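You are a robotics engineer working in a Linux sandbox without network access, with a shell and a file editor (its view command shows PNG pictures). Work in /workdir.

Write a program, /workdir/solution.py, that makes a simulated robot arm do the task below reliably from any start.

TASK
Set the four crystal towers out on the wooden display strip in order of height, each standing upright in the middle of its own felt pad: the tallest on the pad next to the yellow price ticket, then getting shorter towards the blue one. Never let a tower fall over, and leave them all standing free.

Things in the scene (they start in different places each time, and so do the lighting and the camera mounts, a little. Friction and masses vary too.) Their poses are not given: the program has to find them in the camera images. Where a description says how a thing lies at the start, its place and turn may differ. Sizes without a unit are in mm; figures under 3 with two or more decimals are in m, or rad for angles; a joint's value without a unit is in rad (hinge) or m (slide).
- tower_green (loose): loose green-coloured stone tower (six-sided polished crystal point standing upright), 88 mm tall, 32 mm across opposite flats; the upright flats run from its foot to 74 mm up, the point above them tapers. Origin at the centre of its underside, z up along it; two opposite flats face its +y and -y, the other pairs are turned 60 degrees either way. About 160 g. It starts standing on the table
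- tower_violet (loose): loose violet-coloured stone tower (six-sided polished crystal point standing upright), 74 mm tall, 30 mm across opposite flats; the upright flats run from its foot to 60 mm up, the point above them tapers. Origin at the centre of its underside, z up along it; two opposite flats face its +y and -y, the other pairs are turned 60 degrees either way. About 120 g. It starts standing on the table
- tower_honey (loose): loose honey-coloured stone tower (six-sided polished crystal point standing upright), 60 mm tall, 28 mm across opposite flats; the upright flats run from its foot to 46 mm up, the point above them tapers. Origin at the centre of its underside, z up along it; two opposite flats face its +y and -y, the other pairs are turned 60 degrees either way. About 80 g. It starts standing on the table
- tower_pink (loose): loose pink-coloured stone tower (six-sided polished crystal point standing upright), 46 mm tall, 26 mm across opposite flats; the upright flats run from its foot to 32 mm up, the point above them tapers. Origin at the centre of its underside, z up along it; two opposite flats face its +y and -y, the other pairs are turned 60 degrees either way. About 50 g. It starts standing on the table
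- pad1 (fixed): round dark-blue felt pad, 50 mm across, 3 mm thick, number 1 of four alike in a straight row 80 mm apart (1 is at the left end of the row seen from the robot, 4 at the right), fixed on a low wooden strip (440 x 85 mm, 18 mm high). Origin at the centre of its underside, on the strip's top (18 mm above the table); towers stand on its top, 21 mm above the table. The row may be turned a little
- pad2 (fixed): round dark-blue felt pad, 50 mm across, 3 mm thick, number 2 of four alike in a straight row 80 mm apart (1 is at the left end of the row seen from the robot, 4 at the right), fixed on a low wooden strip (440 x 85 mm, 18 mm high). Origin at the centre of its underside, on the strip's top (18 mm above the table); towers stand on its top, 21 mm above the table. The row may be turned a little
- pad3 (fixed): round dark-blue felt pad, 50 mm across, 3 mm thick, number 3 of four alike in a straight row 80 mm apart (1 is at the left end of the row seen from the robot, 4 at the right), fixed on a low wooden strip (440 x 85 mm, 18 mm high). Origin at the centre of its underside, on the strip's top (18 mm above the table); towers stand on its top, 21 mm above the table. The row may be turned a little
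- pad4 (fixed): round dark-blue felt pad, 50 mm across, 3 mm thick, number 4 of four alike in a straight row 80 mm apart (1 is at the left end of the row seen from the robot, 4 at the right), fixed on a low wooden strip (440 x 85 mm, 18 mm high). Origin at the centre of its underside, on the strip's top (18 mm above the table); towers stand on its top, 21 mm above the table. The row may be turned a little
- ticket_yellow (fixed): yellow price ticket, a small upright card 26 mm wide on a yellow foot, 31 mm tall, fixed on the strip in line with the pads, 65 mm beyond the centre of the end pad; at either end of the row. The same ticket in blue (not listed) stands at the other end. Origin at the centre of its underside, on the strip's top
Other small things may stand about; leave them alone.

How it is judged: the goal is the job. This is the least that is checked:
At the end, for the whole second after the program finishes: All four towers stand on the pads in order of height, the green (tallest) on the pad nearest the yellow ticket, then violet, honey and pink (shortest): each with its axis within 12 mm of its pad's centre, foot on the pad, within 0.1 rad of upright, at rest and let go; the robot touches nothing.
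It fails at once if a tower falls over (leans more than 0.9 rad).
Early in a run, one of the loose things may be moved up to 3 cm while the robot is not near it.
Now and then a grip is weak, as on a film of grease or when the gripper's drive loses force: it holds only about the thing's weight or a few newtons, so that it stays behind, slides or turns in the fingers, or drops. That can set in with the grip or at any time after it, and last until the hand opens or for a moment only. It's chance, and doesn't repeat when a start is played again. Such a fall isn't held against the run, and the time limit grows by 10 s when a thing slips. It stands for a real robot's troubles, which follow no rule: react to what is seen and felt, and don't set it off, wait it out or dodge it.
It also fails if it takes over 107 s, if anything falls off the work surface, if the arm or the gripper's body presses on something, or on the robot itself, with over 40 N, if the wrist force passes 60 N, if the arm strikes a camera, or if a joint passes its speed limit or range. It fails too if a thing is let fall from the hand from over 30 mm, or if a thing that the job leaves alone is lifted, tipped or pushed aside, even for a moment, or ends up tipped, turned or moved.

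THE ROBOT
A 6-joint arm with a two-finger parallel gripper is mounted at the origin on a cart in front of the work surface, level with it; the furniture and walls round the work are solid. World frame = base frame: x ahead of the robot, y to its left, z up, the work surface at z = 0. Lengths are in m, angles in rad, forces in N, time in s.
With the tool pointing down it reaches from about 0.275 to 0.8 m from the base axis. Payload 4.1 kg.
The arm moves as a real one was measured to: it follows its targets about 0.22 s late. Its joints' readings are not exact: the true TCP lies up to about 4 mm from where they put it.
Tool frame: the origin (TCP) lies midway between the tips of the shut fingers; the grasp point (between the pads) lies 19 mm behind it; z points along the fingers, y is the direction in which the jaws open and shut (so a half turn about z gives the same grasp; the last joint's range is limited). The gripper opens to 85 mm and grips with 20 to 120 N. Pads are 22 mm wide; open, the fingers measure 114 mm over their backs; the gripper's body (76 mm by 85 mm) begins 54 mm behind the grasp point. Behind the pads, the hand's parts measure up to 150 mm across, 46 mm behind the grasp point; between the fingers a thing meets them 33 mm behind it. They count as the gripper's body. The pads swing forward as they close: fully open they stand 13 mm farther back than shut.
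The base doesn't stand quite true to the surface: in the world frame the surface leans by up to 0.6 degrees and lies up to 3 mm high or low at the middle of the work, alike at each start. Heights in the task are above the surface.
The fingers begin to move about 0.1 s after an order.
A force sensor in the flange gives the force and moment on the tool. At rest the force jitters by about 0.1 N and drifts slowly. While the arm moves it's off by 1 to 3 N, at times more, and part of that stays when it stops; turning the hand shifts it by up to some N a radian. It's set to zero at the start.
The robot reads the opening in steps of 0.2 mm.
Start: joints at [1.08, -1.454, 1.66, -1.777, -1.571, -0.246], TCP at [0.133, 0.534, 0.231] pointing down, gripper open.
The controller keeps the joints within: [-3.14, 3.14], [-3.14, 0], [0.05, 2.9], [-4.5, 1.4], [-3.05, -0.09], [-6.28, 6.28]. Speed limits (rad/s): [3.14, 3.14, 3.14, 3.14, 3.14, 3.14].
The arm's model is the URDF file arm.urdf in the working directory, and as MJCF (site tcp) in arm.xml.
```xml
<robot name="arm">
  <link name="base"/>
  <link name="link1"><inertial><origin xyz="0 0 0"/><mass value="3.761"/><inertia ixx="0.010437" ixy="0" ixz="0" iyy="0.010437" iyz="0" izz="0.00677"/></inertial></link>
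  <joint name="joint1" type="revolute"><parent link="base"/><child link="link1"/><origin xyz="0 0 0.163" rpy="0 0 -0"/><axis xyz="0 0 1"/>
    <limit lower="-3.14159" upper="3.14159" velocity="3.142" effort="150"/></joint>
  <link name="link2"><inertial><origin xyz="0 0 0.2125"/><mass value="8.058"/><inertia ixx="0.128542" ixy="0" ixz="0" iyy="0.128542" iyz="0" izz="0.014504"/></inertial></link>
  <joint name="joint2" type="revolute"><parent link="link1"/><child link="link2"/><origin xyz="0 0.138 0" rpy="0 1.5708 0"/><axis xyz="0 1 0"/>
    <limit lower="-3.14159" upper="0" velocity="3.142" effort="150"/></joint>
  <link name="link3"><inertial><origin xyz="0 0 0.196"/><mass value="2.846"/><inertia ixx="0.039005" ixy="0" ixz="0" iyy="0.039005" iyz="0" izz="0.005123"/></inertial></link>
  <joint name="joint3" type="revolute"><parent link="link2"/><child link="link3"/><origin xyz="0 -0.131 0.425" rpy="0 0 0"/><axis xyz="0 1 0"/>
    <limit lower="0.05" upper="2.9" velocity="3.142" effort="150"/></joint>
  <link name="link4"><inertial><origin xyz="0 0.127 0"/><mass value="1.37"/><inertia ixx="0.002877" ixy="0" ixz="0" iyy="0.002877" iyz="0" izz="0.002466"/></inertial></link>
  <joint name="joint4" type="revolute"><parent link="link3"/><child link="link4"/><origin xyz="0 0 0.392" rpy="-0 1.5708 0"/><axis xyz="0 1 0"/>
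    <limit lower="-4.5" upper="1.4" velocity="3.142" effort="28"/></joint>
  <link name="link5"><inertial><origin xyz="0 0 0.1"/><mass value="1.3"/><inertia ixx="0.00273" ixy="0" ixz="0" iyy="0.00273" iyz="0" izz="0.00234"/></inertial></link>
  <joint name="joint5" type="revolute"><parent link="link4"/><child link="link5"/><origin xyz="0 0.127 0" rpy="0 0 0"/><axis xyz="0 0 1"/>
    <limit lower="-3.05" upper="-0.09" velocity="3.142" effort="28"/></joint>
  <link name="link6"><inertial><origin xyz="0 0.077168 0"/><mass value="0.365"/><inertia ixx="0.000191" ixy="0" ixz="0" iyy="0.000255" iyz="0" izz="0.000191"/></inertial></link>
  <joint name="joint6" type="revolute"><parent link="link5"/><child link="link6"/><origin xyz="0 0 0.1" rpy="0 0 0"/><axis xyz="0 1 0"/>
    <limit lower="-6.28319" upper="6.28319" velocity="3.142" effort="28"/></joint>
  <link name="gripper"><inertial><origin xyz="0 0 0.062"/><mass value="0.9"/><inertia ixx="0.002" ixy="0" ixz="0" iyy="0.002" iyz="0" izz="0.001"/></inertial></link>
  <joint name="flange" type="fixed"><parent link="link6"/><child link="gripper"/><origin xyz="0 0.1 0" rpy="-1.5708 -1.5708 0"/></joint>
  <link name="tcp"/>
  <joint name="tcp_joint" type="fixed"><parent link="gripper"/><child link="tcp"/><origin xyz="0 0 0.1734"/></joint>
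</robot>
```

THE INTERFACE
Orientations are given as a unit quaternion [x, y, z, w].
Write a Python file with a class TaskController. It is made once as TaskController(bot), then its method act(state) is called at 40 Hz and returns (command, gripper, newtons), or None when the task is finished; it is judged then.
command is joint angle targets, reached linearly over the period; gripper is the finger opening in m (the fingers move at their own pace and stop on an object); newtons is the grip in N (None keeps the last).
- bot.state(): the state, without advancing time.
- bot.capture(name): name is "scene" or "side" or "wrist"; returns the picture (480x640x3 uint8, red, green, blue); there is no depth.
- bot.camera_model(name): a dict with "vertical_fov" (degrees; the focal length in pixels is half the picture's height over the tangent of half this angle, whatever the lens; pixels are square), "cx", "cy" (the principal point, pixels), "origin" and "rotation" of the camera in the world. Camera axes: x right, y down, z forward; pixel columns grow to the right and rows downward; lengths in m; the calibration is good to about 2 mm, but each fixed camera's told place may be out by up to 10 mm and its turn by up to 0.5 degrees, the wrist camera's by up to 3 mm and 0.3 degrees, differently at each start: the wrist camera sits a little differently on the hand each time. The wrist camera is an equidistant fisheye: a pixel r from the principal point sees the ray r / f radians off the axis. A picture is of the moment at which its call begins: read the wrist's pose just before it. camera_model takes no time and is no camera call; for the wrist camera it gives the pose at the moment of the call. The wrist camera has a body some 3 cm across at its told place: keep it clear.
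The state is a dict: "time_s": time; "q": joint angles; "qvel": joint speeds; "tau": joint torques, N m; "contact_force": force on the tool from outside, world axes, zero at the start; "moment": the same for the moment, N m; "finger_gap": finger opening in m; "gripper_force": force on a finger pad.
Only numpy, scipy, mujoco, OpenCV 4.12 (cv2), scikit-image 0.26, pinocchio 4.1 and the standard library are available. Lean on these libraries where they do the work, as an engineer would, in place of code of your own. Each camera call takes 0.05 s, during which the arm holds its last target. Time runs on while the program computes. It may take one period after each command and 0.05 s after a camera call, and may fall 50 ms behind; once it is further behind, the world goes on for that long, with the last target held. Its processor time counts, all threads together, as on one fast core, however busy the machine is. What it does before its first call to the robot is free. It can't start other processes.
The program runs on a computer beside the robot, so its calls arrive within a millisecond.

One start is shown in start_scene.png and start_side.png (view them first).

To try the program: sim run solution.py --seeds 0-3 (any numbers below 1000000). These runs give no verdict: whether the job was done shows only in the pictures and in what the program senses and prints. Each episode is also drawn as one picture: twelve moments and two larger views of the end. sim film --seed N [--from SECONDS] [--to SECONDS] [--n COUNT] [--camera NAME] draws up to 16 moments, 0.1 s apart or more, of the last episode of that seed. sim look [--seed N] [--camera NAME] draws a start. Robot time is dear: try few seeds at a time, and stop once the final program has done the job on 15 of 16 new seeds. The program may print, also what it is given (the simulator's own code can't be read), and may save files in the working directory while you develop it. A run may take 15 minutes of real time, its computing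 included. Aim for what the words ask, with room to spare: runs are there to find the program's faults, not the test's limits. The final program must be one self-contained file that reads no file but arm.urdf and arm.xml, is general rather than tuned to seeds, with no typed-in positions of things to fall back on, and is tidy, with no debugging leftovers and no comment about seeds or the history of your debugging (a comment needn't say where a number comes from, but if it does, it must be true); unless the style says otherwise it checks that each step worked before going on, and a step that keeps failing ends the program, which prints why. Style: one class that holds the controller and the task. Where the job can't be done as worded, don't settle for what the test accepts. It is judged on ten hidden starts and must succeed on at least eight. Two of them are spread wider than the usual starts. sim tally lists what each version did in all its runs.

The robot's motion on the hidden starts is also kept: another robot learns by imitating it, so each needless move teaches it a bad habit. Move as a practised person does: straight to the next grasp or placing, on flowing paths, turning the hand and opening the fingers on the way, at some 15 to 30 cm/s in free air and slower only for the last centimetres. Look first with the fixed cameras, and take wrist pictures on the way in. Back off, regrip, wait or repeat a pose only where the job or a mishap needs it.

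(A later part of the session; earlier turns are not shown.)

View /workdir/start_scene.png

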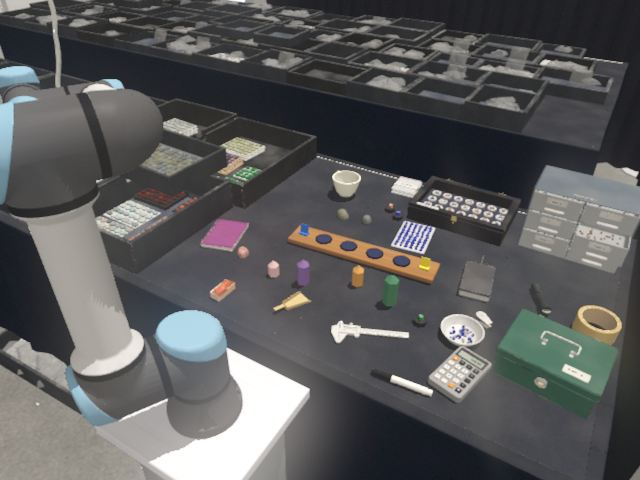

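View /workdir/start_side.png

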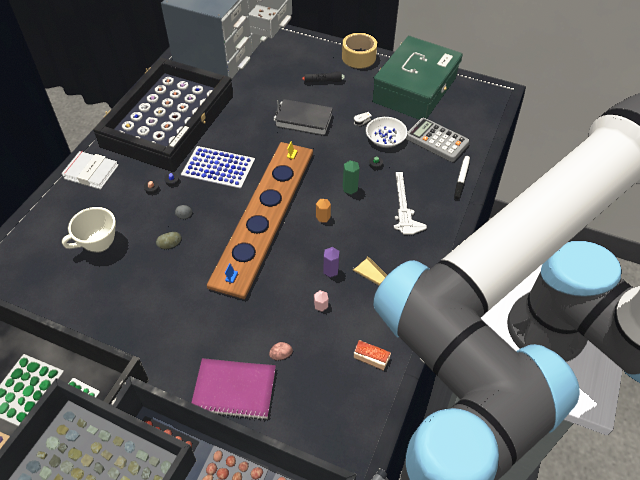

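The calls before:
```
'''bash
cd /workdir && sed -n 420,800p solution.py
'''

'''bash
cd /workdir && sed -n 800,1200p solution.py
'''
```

```text
                if -0.002 < overhang < 0.9 * tower.radius:      # half on a pad, it leans
                    lean = PAD_THICKNESS / (overhang + tower.radius)
                    foot[2] = centre[2] - lean * overhang
                    turn = Rotation.from_rotvec(lean * np.cross(UP, outward) / np.linalg.norm(outward)) * turn
            return self.pose(foot, turn)
        middle = (tower.height - POINT_HEIGHT) / 2
        centre, heading = self.apply(pose, middle * UP), np.arctan2(pose[1, 2], pose[0, 2])
        along, slopes = np.linspace(-middle, middle, 25), np.linspace(-0.6, 0.6, 49)
        below = self.ground(centre + np.outer(along, [np.cos(heading), np.sin(heading), 0]))
        heights = (below - np.outer(slopes, along)).max(axis=1)
        best = (heights + slopes * 0.002).argmin()      # the point draws the balance its way
        pitch = np.arctan(slopes[best])
        centre[2] = heights[best] + tower.width / 2 / np.cos(pitch)
        turn = Rotation.from_euler("xz", [np.pi / 2 - pitch, heading + np.pi / 2])
        return self.pose(centre, turn) @ self.pose(-middle * UP)

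    @staticmethod
    def standing(pose):
        return pose[2, 2] > 0.8

    # ------------------------------------------------------------------ moving

    def travel(self, goal, opening, look=None, ready=lambda: True, halt=lambda: False,
               end_speed=0.0, straight=False):
        """Fly to goal(), which may shift as look() takes pictures. False if it stopped short.

        The hand comes down to its goal only once ready() holds and it is lined up. It brakes
        when halt() holds, and stops dead if it is then descending or if it bumps into something.
        """
        planned = goal()
        path = self.plan_path(planned, opening, straight)
        timing = self.time_path(path, end_speed)
        last_shot = timing.entry + 0.17
        shots = list(np.linspace(last_shot, 0, int(last_shot / 0.36) + 1)) if look else []
        if not self.held:
            shots = shots[:-1][:5]
        shift, shift_rate = np.zeros(6), np.zeros(6)
        clock, pace, waited, halted = 0.0, 1.0, 0, False
        before, periods, usual_force = self.target, 1, self.state["contact_force"]
        while clock < timing.duration:
            force = self.state["contact_force"]
            self.bumped = not straight and clock > 0.2 and np.linalg.norm(force - usual_force) > BUMP_FORCE
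            usual_force = usual_force + 0.15 * (force - usual_force)
            halted = halted or halt()
            if self.bumped or (halted and self.target[2, 3] < self.hand_pose()[2, 3] - 0.003):
                self.target = self.hand_pose()
                return False
            wanted = self.difference(goal(), planned)
            error = wanted - shift
            lined_up = np.linalg.norm(error[:2]) < 0.014 and np.linalg.norm(error[3:]) < 0.3
            unsure = timing.entry - 0.03 < clock < timing.entry + 0.1 and not (ready() and lined_up)
            pace = np.clip(pace + (-0.15 if unsure or halted else 0.1), 0, 1)
            if pace == 0:
                waited += 1
                if halted or waited > 20:
                    return False
            due = bool(shots) and clock >= shots[-1]
            shoot = due or (not ready() and periods == 1 and clock > timing.entry - 0.2)
            periods += shoot    # a picture holds the target two periods; the steps either side make up
            clock += pace * periods * DT
            for _ in range(periods):
                shift_rate += DT * BLEND_RATE * (BLEND_RATE * (wanted - shift) - 2 * shift_rate)
                shift += DT * shift_rate
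            nominal, share = self.sample(path, np.interp(clock, timing.times, timing.distances))
            self.target = self.displace(nominal, share * shift)
            if self.held:       # a tower that slid down needs its extra height at once
                self.target[2, 3] += (1 - share) * max(shift[2], 0)
            if share > 0.15:
                self.opening = opening
            velocity = self.difference(self.target, before) / (periods * DT)
            yield self.command(self.displace(self.target, LEAD * velocity), periods)
            before, periods = self.target, 1 + shoot
            if due:
                shots.pop()
            if shoot:
                look()
        return True

    def plan_path(self, end, opening, straight):
        """Points from the present target to a pose, and how much of the turn is done at each."""
        start = self.target
        a, b = start[:3, 3], end[:3, 3]
        angles = self.attitude(start)
        turn = self.attitude(end) - angles
        turn[2] = (turn[2] + np.pi) % (2 * np.pi) - np.pi
        if abs(self.q[5] - turn[2]) > 4.3:      # the other way round keeps the last joint in range
            turn[2] -= np.sign(turn[2]) * 2 * np.pi
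        if straight or (np.linalg.norm((b - a)[:2]) < 0.004 and np.linalg.norm(turn) < 0.15 and a[2] > b[2]):
            middle = np.linspace(a, b, 21)
        else:
            middle = self.clear_arch(start, end, angles, turn, opening)
        lead_in, lead_out = (np.linspace(tip, joint, int(np.ceil(abs(joint - tip)[2] / 0.002)), endpoint=False)
                             for tip, joint in ((a, middle[0]), (b, middle[-1])))
        points = np.vstack([lead_in, middle, lead_out[::-1]])
        distances = np.r_[0, np.cumsum(np.linalg.norm(np.diff(points, axis=0), axis=1) + 1e-5)]
        return SimpleNamespace(points=points, distances=distances, angles=angles, turn=turn,
                               shares=np.r_[np.zeros(len(lead_in)), self.ease(len(middle)), np.ones(len(lead_out))],
                               entry=len(lead_in) + len(middle) - 1)

    def clear_arch(self, start, end, angles, turn, opening):
        """The lowest arch that is clear, between the vertical stretches at either end of a move."""
        a, b = start[:3, 3], end[:3, 3]
        if self.held:
            body = np.vstack([self.hand_points(self.held.width), self.apply(self.in_hand, self.held.corners)])
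            points = self.apply(start, body)
            leave, arrive = max(0.03 - (points[:, 2] - self.ground(points)).min(), 0), 0.012
        else:
            body = self.hand_points(opening)
            leave, arrive = 0.75 * self.rise_to_clear(start, opening), self.rise_to_clear(end, opening) + 0.006
        # A waiting tower that the hand is far from could be shifted before the hand gets there.
        margins = MARGIN + np.r_[0, 0, [0.02 * (np.linalg.norm(tower.pose[:2, 3] - a[:2]) > 0.15
                                                and not self.on_pad(tower)) for tower in self.towers]]
        for raised in np.arange(0, 0.1, 0.007):
            first, last = a + (leave + raised / 3) * UP, b + (arrive + raised / 3) * UP
            level = max(first[2], last[2]) + 0.024 + raised / 1.5
            if leave < 0.005 and a[2] > last[2] + 0.015 + raised:       # high enough already
                first, level = a, a[2]
            arch = self.arch(first, last, level)
            checked = np.r_[0:len(arch) - 1:4, -1]
            turns = self.orientation(angles + self.ease(len(arch))[checked, None] * turn).as_matrix()
            swept = body @ turns.transpose(0, 2, 1) + arch[checked, None]
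            needed = np.minimum(margins, self.clearances(swept[[0, -1]].reshape(-1, 3), self.held) - 0.002)
            if (self.clearances(swept.reshape(-1, 3), self.held) >= needed).all():
                break
        return arch

    @staticmethod
    def arch(first, last, level):
        """Evenly spaced points up a quarter ellipse, along a level stretch and down another."""
        span = np.r_[(last - first)[:2], 0]
        rise, fall = level - first[2], level - last[2]
        stretch = span / max(np.linalg.norm(span) / 2.0, rise + fall)
        angle = np.linspace(0, np.pi / 2, 25)[:, None]
        points = np.vstack([first + rise * (np.sin(angle) * UP + (1 - np.cos(angle)) * stretch),
                            (last + fall * (np.sin(angle) * UP - (1 - np.cos(angle)) * stretch))[::-1]])
        along = np.r_[0, np.cumsum(np.linalg.norm(np.diff(points, axis=0), axis=1))]
        even = np.linspace(0, along[-1], max(int(along[-1] / 0.004), 20))
        return np.column_stack([np.interp(even, along, axis) for axis in points.T])

    @staticmethod
    def ease(count):
        u = np.linspace(0, 1, count)
        return u * u * (3 - 2 * u)

    def time_path(self, path, end_speed):
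        """Distance against time, within the limits on speed and acceleration."""
        s = path.distances
        knots, joints = np.linspace(0, s[-1], 17), [self.q]
        for knot in knots:
            joints.append(self.solve(self.sample(path, knot)[0], joints[-1], 2))
        gearing = np.interp(s, knots, abs(np.gradient(joints[1:], knots, axis=0)).max(axis=1))
        bend = np.linalg.norm(np.gradient(np.gradient(path.points, s, axis=0), s, axis=0), axis=1)
        limit = np.minimum(np.sqrt(CORNERING / (uniform_filter1d(bend, 3) + 1e-6)), JOINT_SPEED / (gearing + 1e-6))
        # One swell of speed flows better than a spurt before each bend.
        middle = abs(s - s[-1] / 2).argmin()
        swell = np.r_[np.minimum.accumulate(limit[middle::-1])[::-1], np.minimum.accumulate(limit[middle + 1:])]
        left = s[-1] - s
        gentle = np.minimum(left, 0.015)
        stopping = np.sqrt(end_speed ** 2 + 2 * BRAKING * gentle + 2 * ACCELERATION * (left - gentle))
        speed = np.min([limit, np.clip(swell, SPEED / 2, SPEED), stopping], axis=0)
        speed[0] = 0
        steps = np.diff(s)
        for i, step in enumerate(steps):
            speed[i + 1] = min(speed[i + 1], np.sqrt(speed[i] ** 2 + 2 * ACCELERATION * step))
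        for i, step in reversed(list(enumerate(steps))):
            speed[i] = min(speed[i], np.sqrt(speed[i + 1] ** 2 + 2 * ACCELERATION * step))
        when = np.r_[0, np.cumsum(2 * steps / (speed[1:] + speed[:-1]))] + 0.04
        times = np.arange(0, when[-1] + 0.15, 0.005)
        distances = np.interp(times, when, s) + end_speed * np.maximum(times - when[-1], 0)
        return SimpleNamespace(times=times, distances=uniform_filter1d(distances, 25, mode="nearest"),
                               duration=when[-1], entry=when[path.entry])

    def sample(self, path, distance):
        point = [np.interp(distance, path.distances, axis) for axis in path.points.T]
        share = np.interp(distance, path.distances, path.shares)
        return self.pose(point, self.orientation(path.angles + share * path.turn)), share

    def pause(self, seconds):
        for _ in range(round(seconds / DT)):
            yield self.command(self.target)

    def command(self, hand, periods=1):
        """The order that takes the hand to a pose, at no more than a safe joint speed."""
        step = self.solve(hand, self.q, 3) - self.q
        self.q = self.q + step / max(1.0, abs(step).max() / (1.6 * JOINT_SPEED * periods * DT))
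        return self.q, self.opening, GRIP

    def solve(self, hand, q, iterations):
        """Joint angles for a hand pose, by damped Newton steps from q."""
        jacobian = np.zeros((6, 6))
        for _ in range(iterations):
            error = self.difference(hand, self.hand_pose(q))
            if abs(error).max() < 1e-5:
                break
            mujoco.mj_comPos(self.model, self.data)
            mujoco.mj_jacSite(self.model, self.data, jacobian[:3], jacobian[3:], 0)
            step = np.linalg.solve(jacobian.T @ jacobian + 1e-5 * np.eye(6), jacobian.T @ error)
            q = q + step / max(1.0, abs(step).max() / 0.4)
        return q

    def hand_pose(self, q=None):
        self.data.qpos[:] = self.state["q"] if q is None else q
        mujoco.mj_kinematics(self.model, self.data)
        hand = self.pose(self.data.site_xpos[0])
        hand[:3, :3] = self.data.site_xmat[0].reshape(3, 3)
        return hand

    # ------------------------------------------------------------------ first look

    def survey(self):
        """Find the strip, the towers and the clutter with the fixed cameras."""
        views = [self.look("side"), self.look("scene")]
        self.calibrate_wrist(self.look("wrist"))
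        self.find_strip(views)
        for tower in self.towers:
            if not self.find_tower(tower, views):
                raise RuntimeError(f"the {tower.name} tower is not to be seen")
        self.map_clutter(views)

    def calibrate_wrist(self, view):
        """Tell where the camera sits on the hand from the bright edges of the open fingers."""
        half_gap, face = view.gap / 2 + 0.0013, 0.011
        y, z = np.meshgrid(half_gap + np.linspace(-0.006, 0.006, 61), np.linspace(-0.044, -0.026, 10))
        edges = []
        for side in (-1, 1):
            points = self.apply(view.hand, np.stack([np.full_like(y, face), side * y, z], axis=-1))
            profile = self.pick(view.image, self.project(view, points)).mean(axis=(0, 2))
            edges.append(y[0, np.argmax(uniform_filter1d(np.gradient(profile), 3))])
        camera = self.apply(np.linalg.inv(view.hand), view.origin)
        scale = 2 * half_gap / sum(edges)
        error = [(scale - 1) * (camera[0] - face), scale * (edges[0] + camera[1]) - half_gap - camera[1], 0]
        self.mount_error = np.clip(error, -0.004, 0.004)

    def find_strip(self, views):
        """Find four pads in a row in a top view, and which end has the yellow ticket."""
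        cell = 0.004
        grid = np.stack(np.meshgrid(np.arange(0.15, 1.0, cell), np.arange(-0.6, 0.6, cell), [PAD_TOP],
                                    indexing="ij"), axis=-1)[:, :, 0]
        radius = np.hypot(*np.mgrid[-10:11, -10:11]) * cell
        disc, rim = radius < PAD_RADIUS - 0.002, (radius > PAD_RADIUS + 0.002) & (radius < 0.04)
        headings = np.pi / 2 + np.linspace(-0.8, 0.8, 54)
        found = []
        for view in views:
            wood = self.colour(self.pick(view.image, self.project(view, grid)), "wood")
            pad = cv2.filter2D(wood, -1, rim / rim.sum() - disc / disc.sum())
            rows = []
            for heading in headings:
                offsets = np.rint(np.outer(PAD_X, [np.cos(heading), np.sin(heading)]) / cell).astype(int)
                rows.append(sum(pad[30 + i:i - 31, 30 + j:j - 31] for i, j in offsets) / 4)
            rows, centres = np.array(rows), grid[30:-31, 30:-31]
            if found:
                rows *= np.linalg.norm(centres - found[0][:3, 3], axis=-1) < 0.045
            k, i, j = np.unravel_index(rows.argmax(), rows.shape)
            if not found and rows[k, i, j] < 0.5:
                raise RuntimeError("the display strip is not to be seen")
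            rough = self.pose(centres[i, j], Rotation.from_euler("z", headings[k]))
            found.append(self.fit(view, self.pads, rough, "pad", [0.01, 0.01, 0, 0, 0, 0.05]).pose)
        self.strip = found[0].copy()
        self.strip[:3, 3] = 0.6 * found[0][:3, 3] + 0.4 * found[1][:3, 3]
        ticket = np.stack(np.meshgrid(np.linspace(-0.015, 0.015, 9), np.linspace(-0.015, 0.015, 9),
                                      [0.005, 0.015]), axis=-1).reshape(1, -1, 3)
        vote = 0.0
        for view, strip in zip(views, found):
            self.strip_seen_at[view.name] = strip[:3, 3]
            view.origin = view.origin + self.strip[:3, 3] - strip[:3, 3]
            for end in (-1, 1):
                points = self.apply(self.strip, ticket + [end * TICKET_X, 0, 0])
                patch = self.pick(view.image, self.project(view, points))
                vote += end * (self.colour(patch, "blue") - self.colour(patch, "yellow")).mean()
        if abs(vote) < 0.1:
            raise RuntimeError("the price tickets are not to be seen")
        if vote < 0:
            self.strip = self.strip @ self.pose(turn=Rotation.from_euler("z", np.pi))

    def find_tower(self, tower, views):
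        """Take the place that looks most like the standing tower in both views together."""
        cell = 0.004
        table = self.strip[2, 3] - PAD_TOP
        grid = np.stack(np.meshgrid(np.arange(0.2, 0.85, cell), np.arange(-0.5, 0.5, cell), [table],
                                    indexing="ij"), axis=-1)[:, :, 0]
        middle = grid.mean(axis=(0, 1))
        total = 0
        for view in views:
            outline = self.project(view, tower.corners + middle)
            centre = self.project(view, middle + tower.height / 2 * UP)
            corner = np.floor(outline.min(axis=0)).astype(int) - 4
            template = self.template([outline - corner], 3)
            evidence = self.evidence(view, view.image, np.zeros(2), 1, tower.name)
            score = cv2.filter2D(evidence, -1, template, anchor=tuple(np.rint(centre - corner).astype(int)))
            total = total + np.maximum(self.pick(score, self.project(view, grid + tower.height / 2 * UP)), 0)
        total *= np.linalg.norm(grid[..., :2], axis=-1) < 0.82
        best = np.unravel_index(total.argmax(), total.shape)
        tower.pose, tower.doubt = self.pose(grid[best]), 0.008
        fits = [self.fit(views[0], [tower.corners], tower.pose @ self.pose(turn=Rotation.from_euler("z", turn)),
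                         tower.name, [0.002, 0.002, 0, 0, 0, 0.3]) for turn in (0, 0.35, -0.35)]
        tower.pose = max(fits, key=lambda fit: fit.quality).pose
        return total[best] > 0.6

    def map_clutter(self, views):
        """Keep the low points that both cameras see something at, apart from towers and strip."""
        grid = np.stack(np.meshgrid(np.arange(0.2, 0.85, 0.006), np.arange(-0.5, 0.5, 0.006),
                                    [0.006, 0.014, 0.022, 0.03]), axis=-1).reshape(-1, 4, 3)
        taken = True
        for view in views:
            seen = self.pick(view.image, self.project(view, grid)).astype(np.float32)
            taken &= abs(seen - np.median(seen[::7], axis=(0, 1))).max(axis=-1) > 45
        for tower in self.towers:
            taken &= np.linalg.norm(grid[..., :2] - tower.pose[:2, 3], axis=-1) > tower.radius + 0.014
        local = self.apply(np.linalg.inv(self.strip), grid)
        taken &= (abs(local[..., :2]) > np.add(STRIP_HALF, 0.012)).any(axis=-1)
        # Something seen only well above the table must stand on a base too dark to make out.
        floating = taken[:, 1:].any(axis=1) & ~taken[:, 0]
        bases = local[floating, :1] + self.ring(0.014, 8, 0.002)
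        self.clutter = KDTree(np.vstack([local[taken], bases.reshape(-1, 3)]))

    # ------------------------------------------------------------------ keeping track

    def track(self, view):
        """Refine the strip and the free towers from a wrist picture."""
        if view.hand[2, 2] < -0.9:
            self.track_strip(view)
        for tower in self.towers:
            if tower is not self.held and self.steepness(view, tower.pose) > 0.5:
                self.track_tower(view, tower)

    def track_strip(self, view):
        hidden = self.hidden(view, None)
        rough = self.pads_seen < 1.5
        guess, spread = self.strip, [0.002, 0.002, 0.0015, 0.002, 0.004, 0.005]
        if rough:
            guess = self.match(view, self.pads, guess, "pad", hidden, 0.03)[1]
            spread = [0.01, 0.01, 0.005, 0.002, 0.005, 0.02]
        fit = self.fit(view, self.pads, guess, "pad", spread, hidden)
        pads = fit.visible * len(self.pads)
        if fit.quality < 0.7 or pads < (1.5 if rough and not self.held else 0.5):
            return
        for tower in self.towers:
            if tower.doubt:     # the fixed cameras place a tower relative to the strip
                tower.pose = self.pose((fit.pose - self.strip)[:3, 3]) @ tower.pose
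        self.strip, self.pads_seen = fit.pose, max(self.pads_seen, pads)

    def track_tower(self, view, tower):
        hidden = self.hidden(view, tower)
        score, guess = self.match(view, [tower.corners], tower.pose, tower.name, hidden, 0.045)
        if score > 0.35:
            fit = self.fit_resting(view, tower, guess, hidden)
            if fit.quality > 0.75 and fit.visible > 0.5:
                tower.pose, tower.doubt, tower.seen = fit.pose, 0.0, view.time

    def track_fixed(self, view):
        """Notice from a fixed camera whether a waiting tower has been moved."""
        for tower in self.waiting():
            if np.linalg.norm((tower.pose - view.hand)[:2, 3]) > 0.05:
                score, found = self.match(view, [tower.corners], tower.pose, tower.name, None, 0.045)
                if score > 0.75 and np.linalg.norm((found - tower.pose)[:3, 3]) > 0.008 + tower.doubt:
                    tower.pose, tower.doubt = found, 0.005

    def track_held(self, view):
        """Notice whether the held tower has slid or turned in the fingers since the last picture."""
        tower, first = self.held, self.seen_in_hand is None
        expected = view.hand @ (self.in_hand if first else self.seen_in_hand)
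        grasp_point = self.apply(view.hand, -GRASP_DEPTH * UP)
        spread = [0.003, 0.003, 0.006, 0.06, 0.06, 0.2]
        hidden = self.behind_palm(view)
        best = self.fit(view, [tower.corners], expected, tower.name, spread, hidden)
        if best.quality < 0.8:
            matches = []
            for swing, slide in product((0, 0.25, -0.25, 0.5, -0.5), (0, 0.011, 0.022)):
                slip = self.pose(grasp_point - slide * UP, Rotation.from_rotvec(swing * view.hand[:3, 1]))
                matches.append(self.match(view, [tower.corners], slip @ self.pose(-grasp_point) @ expected,
                                          tower.name, hidden, 0.008))
            for _, guess in sorted(matches, key=lambda match: -match[0])[:6]:
                fit = self.fit(view, [tower.corners], guess, tower.name, spread, hidden)
                if fit.quality > best.quality + 0.03:
                    best = fit
        if best.quality > 0.7:
            moved = (np.linalg.norm(best.pose[:3, 3] - expected[:3, 3]) > (0.006 if first else 0.003)
                     or np.linalg.norm(best.pose[:3, 2] - expected[:3, 2]) > 0.05)
            if moved:
                motion = best.pose @ np.linalg.inv(expected)
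                self.in_hand = np.linalg.inv(view.hand) @ motion @ view.hand @ self.in_hand
```

```text
                self.in_hand = np.linalg.inv(view.hand) @ motion @ view.hand @ self.in_hand
                self.slipped = self.slipped or not first
            if moved or first:
                self.seen_in_hand = np.linalg.inv(view.hand) @ best.pose
            tower.seen = view.time
        tower.pose = view.hand @ self.in_hand

    def confirm(self, view, tower):
        """Does a fixed camera show the tower where it is thought to be?"""
        score, found = self.match(view, [tower.corners], tower.pose, tower.name, None, 0.005)
        return score > 0.3 and self.fit_resting(view, tower, found, None).quality > 0.75

    def sighting(self, views, tower):
        """Where the fixed cameras show the tower, if they do."""
        best = max((self.search(view, tower) for view in views), key=lambda fit: fit.merit)
        return self.apply(best.pose, tower.height / 2 * UP) if best.merit > 0.55 else None

    def search(self, view, tower):
        """The resting pose that best explains a patch of the tower's colour, the nearer the better."""
        hidden = self.hidden(view, tower) if view.name == "wrist" else None
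        patches = self.evidence(view, view.image, np.zeros(2), 1, tower.name) > 0.1
        _, _, sizes, centres = cv2.connectedComponentsWithStats(patches.astype(np.uint8))
        last_seen = self.apply(tower.pose, tower.height / 2 * UP)
        spots = []
        for size, centre in zip(sizes[1:, cv2.CC_STAT_AREA], centres[1:]):
            if size > 30:
                spot = self.back_project(view, centre, 0.025)
                area = size * (np.linalg.norm(spot - view.origin) / view.focal) ** 2
                if 0.1 < area / (tower.height * tower.width) < 4:
                    spots.append(spot)
        spots = sorted(spots, key=lambda spot: np.linalg.norm(spot - last_seen))[:4] + [last_seen]
        turns = [Rotation.identity()] + [Rotation.from_euler("xz", [np.pi / 2, heading])
                                         for heading in np.arange(18) * np.pi / 9]
        matches = []
        for spot in spots:
            for turn in turns:
                guess = self.rest(tower, self.pose(spot, turn) @ self.pose(-tower.height / 2 * UP))
                matches.append(self.match(view, [tower.corners], guess, tower.name, hidden, 0.03))
        fits = []
        for _, guess in sorted(matches, key=lambda match: -match[0])[:12]:
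            fit = self.fit_resting(view, tower, guess, hidden)
            score = self.match(view, [tower.corners], fit.pose, tower.name, hidden, 0.0)[0]
            strayed = np.linalg.norm(fit.pose[:2, 3] - last_seen[:2])
            fit.merit = fit.quality * np.sqrt(max(score, 0)) - 0.5 * strayed
            fits.append(fit)
        return max(fits, key=lambda fit: fit.merit)

    def fit_resting(self, view, tower, guess, hidden):
        """Fit a tower that rests on the ground, trying other turns if the first fits badly."""
        upright = self.standing(guess)
        best = None
        for turn in (0, 0.35, -0.35, 0) if upright else (0, 0):
            start = best.pose if best and not turn else guess @ self.pose(turn=Rotation.from_euler("z", turn))
            start = self.rest(tower, start)
            lean = 0.05 * (start[2, 2] < 0.999)
            spread = [0.005, 0.005, 0, lean, lean, 0.3] if upright else [0.005, 0, 0.005, 0, 0.3, 0]
            fit = self.fit(view, [tower.corners], start, tower.name, spread, hidden)
            if best is None or fit.quality > best.quality:
                best = fit
            if best.quality > 0.88:
                break
        return best

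    # ------------------------------------------------------------------ pictures

    def look(self, name):
        state, camera = self.bot.state(), self.bot.camera_model(name)
        image = self.bot.capture(name)
        hand, origin = self.hand_pose(state["q"]), np.array(camera["origin"])
        if name == "wrist":
            origin += hand[:3, :3] @ self.mount_error
        else:
            image = self.white_balance(image)
        if name in self.strip_seen_at:
            origin += self.strip[:3, 3] - self.strip_seen_at[name]
        return SimpleNamespace(
            name=name, image=image, origin=origin, axes=Rotation.from_quat(camera["rotation"]).as_matrix(),
            focal=image.shape[0] / 2 / np.tan(np.radians(camera["vertical_fov"]) / 2),
            centre=np.array([camera["cx"], camera["cy"]]), hand=hand, gap=state["finger_gap"],
            time=state["time_s"], level=float(np.median(image[::8, ::8, 1])))

    @staticmethod
    def white_balance(image):
        """Make the picture's bright, nearly grey parts quite grey."""
        pixels = image[::6, ::6].reshape(-1, 3).astype(np.float32)
        value = pixels.max(axis=1)
        greys = pixels[(value > np.percentile(value, 75)) & (value < 245) & (pixels.min(axis=1) > 0.7 * value)]
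        tint = np.median(greys / greys.mean(axis=1, keepdims=True), axis=0)
        return cv2.transform(image, np.diag(tint.max() / tint))

    @staticmethod
    def project(view, points):
        local = (points - view.origin) @ view.axes
        if view.name == "wrist":
            off_axis = np.hypot(local[..., 0], local[..., 1]) + 1e-9
            scale = np.arctan2(off_axis, local[..., 2]) / off_axis
        else:
            scale = 1 / local[..., 2]
        return view.centre + view.focal * scale[..., None] * local[..., :2]

    @staticmethod
    def back_project(view, pixel, height):
        """The point at the given height that a pixel sees."""
        x, y = (pixel - view.centre) / view.focal
        r = np.hypot(x, y) + 1e-9
        ray = view.axes @ [x, y, r / np.tan(r) if view.name == "wrist" else 1.0]
        return view.origin + ray * (height - view.origin[2]) / ray[2]

    @staticmethod
    def steepness(view, pose):
        """The sine of the angle at which a camera looks down on a thing."""
        sight = view.origin - pose[:3, 3]
        return sight[2] / np.linalg.norm(sight)

    @staticmethod
    def pick(image, pixels, outside=0):
        return cv2.remap(image, pixels.astype(np.float32), None, cv2.INTER_LINEAR, borderValue=outside)

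    @classmethod
    def colour(cls, image, name, level=0.0):
        """How much each pixel looks like the named thing, 0 to 1; level is the table's brightness."""
        if name == "pad":
            return 1 - cls.colour(image, "wood")
        hue, saturation, value = cv2.split(cv2.cvtColor(image, cv2.COLOR_RGB2HSV_FULL).astype(np.float32))
        wanted, tolerance, doubtful, least = COLOURS[name]
        tolerance = tolerance + 14 * np.clip((value - 240) / 10, 0, 1)      # overexposure shifts the hue
        off_hue = (hue * (360 / 256) - wanted + 180) % 360 - 180
        likeness = np.clip(0.5 - (abs(off_hue) - tolerance) / 6, 0, 1)
        likeness[(likeness < 0.5) & (off_hue > 0) & (off_hue < tolerance + doubtful)] = 0.5
        chroma = saturation * value / 255
        likeness *= np.clip(2 * chroma / least - 1.5, 0, 1)
        if name == "pink":      # pale and bright, and white where the light is strong
            likeness *= np.clip((125 - saturation) / 20, 0, 1)
            likeness *= np.clip((value - min(1.4 * level, 180)) / 25, 0, 1)
            likeness = np.maximum(likeness, 0.7 * np.clip((value - 225) / 15, 0, 1) * (chroma < 25))
        return likeness

    def evidence(self, view, image, corner, scale, name):
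        """Half a vote for or against the named thing at each pixel of a cut-out of the view."""
        votes = self.colour(image, name, view.level) - 0.5
        if name == "honey":     # the wood has the same colour, so it abstains
            x, y = np.add(STRIP_HALF, 0.003)
            plan = np.array([(a, b, c) for a in (-x, x) for b in (-y, y) for c in (-PAD_TOP, 0)])
            lengths = [plan * [1 / 8, 1, 1] + [x * k / 8, 0, 0] for k in range(-7, 8, 2)]
            wood = np.zeros(votes.shape, np.uint8)
            for parts, value in ((lengths, 1), (self.pads, 0)):
                self.draw(wood, (self.project(view, self.apply(self.strip, np.array(parts))) - corner) / scale, value)
            votes[(wood > 0) & (votes > 0)] = 0
        return votes

    @staticmethod
    def draw(canvas, outlines, value=1):
        for outline in outlines:
            hull = cv2.convexHull(np.rint(16 * outline).astype(np.int32))
            cv2.fillConvexPoly(canvas, hull, value, shift=4)
        return canvas

    def template(self, outlines, rim):
        """Weights that add up votes to 1 for a shape that fills the outlines and no more."""
        width, height = np.ceil(np.max(outlines, axis=(0, 1))).astype(int) + rim + 2
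        inside = self.draw(np.zeros((height, width), np.uint8), outlines)
        around = cv2.dilate(inside, np.ones((2 * rim + 1,) * 2, np.uint8)) - inside
        return (inside / inside.sum() - around / around.sum()).astype(np.float32)

    def hidden(self, view, subject):
        """The pixels of a wrist picture that the hand or a tower other than the subject may cover."""
        parts = [self.apply(view.hand, part) for part in self.finger_parts(view.gap)]
        parts += [self.apply(tower.pose, tower.corners) for tower in self.towers if tower is not subject]
        mask = self.draw(self.behind_palm(view), [self.project(view, part) for part in parts], 255)
        return cv2.dilate(mask, np.ones((7, 7), np.uint8))

    def behind_palm(self, view):
        mask = np.zeros(view.image.shape[:2], np.uint8)
        mask[int(self.project(view, self.apply(view.hand, np.array([0.02, 0, -0.077])))[1]):] = 255
        return mask

    def match(self, view, parts, pose, name, hidden, reach):
        """Slide a thing's silhouette over the picture: the best score, and the pose it means."""
        points = self.apply(pose, np.array(parts))
        middle = points.mean(axis=(0, 1))
        outlines, centre = self.project(view, points), self.project(view, middle)
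        if abs(centre - view.centre).max() > 400:
            return 0.0, pose
        scale, rim = (3 if view.name == "wrist" else 1), 3
        room = int(reach * view.focal / np.linalg.norm(middle - view.origin) / scale) + 1
        corner = np.floor(outlines.min(axis=(0, 1))) - (rim + 1) * scale
        template = self.template((outlines - corner) / scale, rim)
        corner -= room * scale
        rows, columns = np.indices(np.add(template.shape, 2 * room))
        pixels = np.dstack([columns, rows]) * scale + corner
        votes = self.evidence(view, self.pick(view.image, pixels), corner, scale, name)
        votes[self.pick(np.zeros_like(view.image[..., 0]) if hidden is None else hidden, pixels, 255) > 0] = 0
        _, score, _, best = cv2.minMaxLoc(cv2.matchTemplate(votes, template, cv2.TM_CCORR))
        found = self.back_project(view, centre + (np.array(best) - room) * scale, middle[2])
        return score, self.pose(found - middle) @ pose

    def fit(self, view, parts, guess, name, spread, hidden=None):
        """Fit the outline of convex parts to the picture's edges.

        spread: how far the guess may be out along and about the thing's own axes.
        The result has the pose, the share of the outline in view and the share of that which fits.
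        """
        result = SimpleNamespace(pose=guess, visible=0.0, quality=0.0)
        spread, change = np.r_[spread, 1.0], np.zeros(7)     # the last: pixels that bright areas bleed
        for reach in (9, 6, 4, 3) if view.name == "wrist" else (4, 3, 2):
            points, normals = self.outline(view, parts, result.pose)
            pixels = self.project(view, points)
            offsets, visible, found = self.find_edges(view, pixels, normals, name, reach, hidden)
            if found.sum() < 8:
                return SimpleNamespace(pose=guess, visible=visible.mean(), quality=0.0)
            axes = result.pose[:3, :3]
            nudged = self.project(view, points + 1e-4 * axes.T[:, None])
            slope = ((nudged - pixels) * normals).sum(axis=-1).T / 1e-4
            levers = (points - result.pose[:3, 3]) @ axes
            jacobian = (np.c_[slope, np.cross(levers, slope), np.ones(len(slope))] * spread)[found]
            misfit = offsets = offsets[found] - change[6]
            for width in (reach, reach / 3, 1.0):
                weighted = jacobian.T / (1 + (misfit / width) ** 2) * 8 / len(misfit)
                step = np.linalg.solve(weighted @ jacobian + 0.25 * np.eye(7), weighted @ offsets - 0.25 * change)
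                misfit = offsets - jacobian @ step
            change += step
            result.pose = guess @ self.pose((change * spread)[:3], Rotation.from_rotvec((change * spread)[3:6]))
        result.visible = visible.mean()
        result.quality = np.clip(1.5 - abs(misfit) / 1.2, 0, 1).sum() / visible.sum()
        return result

    def outline(self, view, parts, pose):
        """Points along the silhouettes of convex parts, with their outward normals in the picture."""
        points, normals = [], []
        for part in parts:
            corners = self.apply(pose, part)
            pixels = self.project(view, corners)
            hull = cv2.convexHull(pixels.astype(np.float32), returnPoints=False)[:, 0]
            hull = np.r_[hull, hull[0]]
            sides = np.diff(pixels[hull], axis=0)
            lengths = np.linalg.norm(sides, axis=1) + 1e-9
            ends = np.r_[0, np.cumsum(lengths)]
            along = (np.arange(64) + 0.5) / 64 * ends[-1]
            side = np.searchsorted(ends, along) - 1
            points.append(np.column_stack([np.interp(along, ends, axis) for axis in corners[hull].T]))
            normals.append(sides[side, ::-1] * [1, -1] / lengths[side, None])
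        return np.vstack(points), np.vstack(normals)

    def find_edges(self, view, pixels, normals, name, reach, hidden):
        """Along each normal, the offset of the sharpest edge that has the thing's colour inside."""
        steps = np.arange(-reach - 2, reach + 2.25, 0.5)
        lines = pixels[:, None] + steps[:, None] * normals[:, None]
        if hidden is None:
            hidden = np.zeros_like(view.image[..., 0])
        visible = self.pick(hidden, lines[:, abs(steps) <= 3], 255).max(axis=1) == 0
        samples = self.pick(view.image, lines)
        likeness = self.colour(samples, name, view.level)
        samples = samples.astype(np.float32)
        contrast = np.linalg.norm(samples[:, 5:-3] - samples[:, 3:-5], axis=-1)
        strength = np.sqrt(contrast) * likeness[:, :-8] * (1 - 0.75 * likeness[:, 8:]) * (contrast > 4)
        best = strength.argmax(axis=1)
        rows = np.arange(len(best))[:, None]
        window = np.clip(best[:, None] + np.arange(-2, 3), 0, contrast.shape[1] - 1)
        weights = contrast[rows, window] ** 3 + 1e-9
        offsets = (steps[4:-4][window] * weights).sum(axis=1) / weights.sum(axis=1)
        return offsets, visible, visible & (strength.max(axis=1) > 0.5)

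    # ------------------------------------------------------------------ shapes and poses

    def make_tower(self, name, pad_x):
        height, width = TOWERS[name]
        radius = width / np.sqrt(3)
        corners = np.vstack([self.ring(radius, 6, 0), self.ring(radius, 6, height - POINT_HEIGHT),
                             self.ring(0.002, 6, height)])
        return SimpleNamespace(name=name, height=height, width=width, radius=radius, corners=corners,
                               pad_x=pad_x, pose=None, doubt=0.0, seen=-1.0, attempts=0)

    @staticmethod
    def finger_parts(gap):
        """Convex pieces of the fingers in the tool frame, each a section in y and z given a thickness."""
        y = gap / 2
        z = -0.013 * (gap / FULLY_OPEN) ** 3     # the pads swing back as they open
        finger = [
            (0.011, [(y, z), (y + 0.008, z), (y + 0.008, z - 0.038), (y, z - 0.038)]),
            (0.008, [(y + 0.008, z - 0.014), (y + 0.015, z - 0.022), (y + 0.015, z - 0.045), (y + 0.008, z - 0.045)]),
            (0.018, [(y + 0.002, z - 0.044), (y + 0.031, z - 0.046), (0.068, -0.105), (0.01, -0.1)])]
        pieces = [(half, [(side * a, b) for a, b in section]) for side in (-1, 1) for half, section in finger]
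        return np.array([[(x, a, b) for x in (-half, half) for a, b in section] for half, section in pieces])

    def hand_points(self, gap):
        """Points all over the fingers, then round the gripper's body and the camera."""
        a, b, c = np.mgrid[0:1:3j, 0:1:4j, 0:1:4j].reshape(3, -1, 1)
        section = np.hstack([(1 - b) * (1 - c), b * (1 - c), b * c, (1 - b) * c])
        fingers = np.hstack([(1 - a) * section, a * section]) @ self.finger_parts(gap)
        body = [self.ring(0.043, 14, z) for z in (-0.073, -0.1, -0.13, -0.16)]
        camera = [self.ring(0.02, 6, z) + [0.072, -0.004, 0] for z in (-0.122, -0.142, -0.165)]
        return np.vstack([*fingers, *body, *camera])

    @staticmethod
    def ring(radius, count, z):
        angles = np.arange(count) * 2 * np.pi / count
        return np.c_[radius * np.cos(angles), radius * np.sin(angles), np.full(count, z)]

    @staticmethod
    def pose(position=(0, 0, 0), turn=None):
        matrix = np.eye(4)
        matrix[:3, 3] = position
        if turn is not None:
            matrix[:3, :3] = turn.as_matrix()
        return matrix

    @staticmethod
    def apply(pose, points):
        return points @ pose[:3, :3].T + pose[:3, 3]

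    @staticmethod
    def distance(points, a, b):
        """The least distance from the points to the segment from a to b."""
        along = np.clip((points - a) @ (b - a) / np.sum((b - a) ** 2), 0, 1)
        offsets = points - a - np.outer(along, b - a)
        return np.sqrt(np.einsum("ij,ij->i", offsets, offsets).min())

    @staticmethod
    def swing(a, b):
        """The rotation vector that takes one unit vector straight to another."""
        axis = np.cross(a, b)
        sine = np.linalg.norm(axis) + 1e-12
        return axis * np.arctan2(sine, a @ b) / sine

    @classmethod
    def attitude(cls, hand):
        """The hand's slant about x and y, and its heading. Blending these adds no slant on the way."""
        slant = cls.swing(-UP, hand[:3, 2])
        x_axis = Rotation.from_rotvec(-slant).apply(hand[:3, 0])
        return np.r_[slant[:2], np.arctan2(x_axis[1], x_axis[0])]

    @staticmethod
    def orientation(angles):
        """The hand's rotation for an attitude."""
        return (Rotation.from_rotvec(angles * [1, 1, 0]) * Rotation.from_rotvec(angles * UP)
                * Rotation.from_rotvec([np.pi, 0, 0]))

    @staticmethod
    def difference(a, b):
        """The shift and the rotation vector, in world axes, that take pose b to pose a."""
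        return np.r_[(a - b)[:3, 3], Rotation.from_matrix(a[:3, :3] @ b[:3, :3].T).as_rotvec()]

    @classmethod
    def displace(cls, pose, change):
        moved = cls.pose(pose[:3, 3] + change[:3])
        moved[:3, :3] = Rotation.from_rotvec(change[3:]).as_matrix() @ pose[:3, :3]
        return moved

    @classmethod
    def alike(cls, a, b, distance, angle):
        return np.linalg.norm((a - b)[:3, 3]) < distance and cls.angle(a, b) < angle

    @classmethod
    def angle(cls, a, b):
        return np.linalg.norm(cls.difference(a, b)[3:])
```

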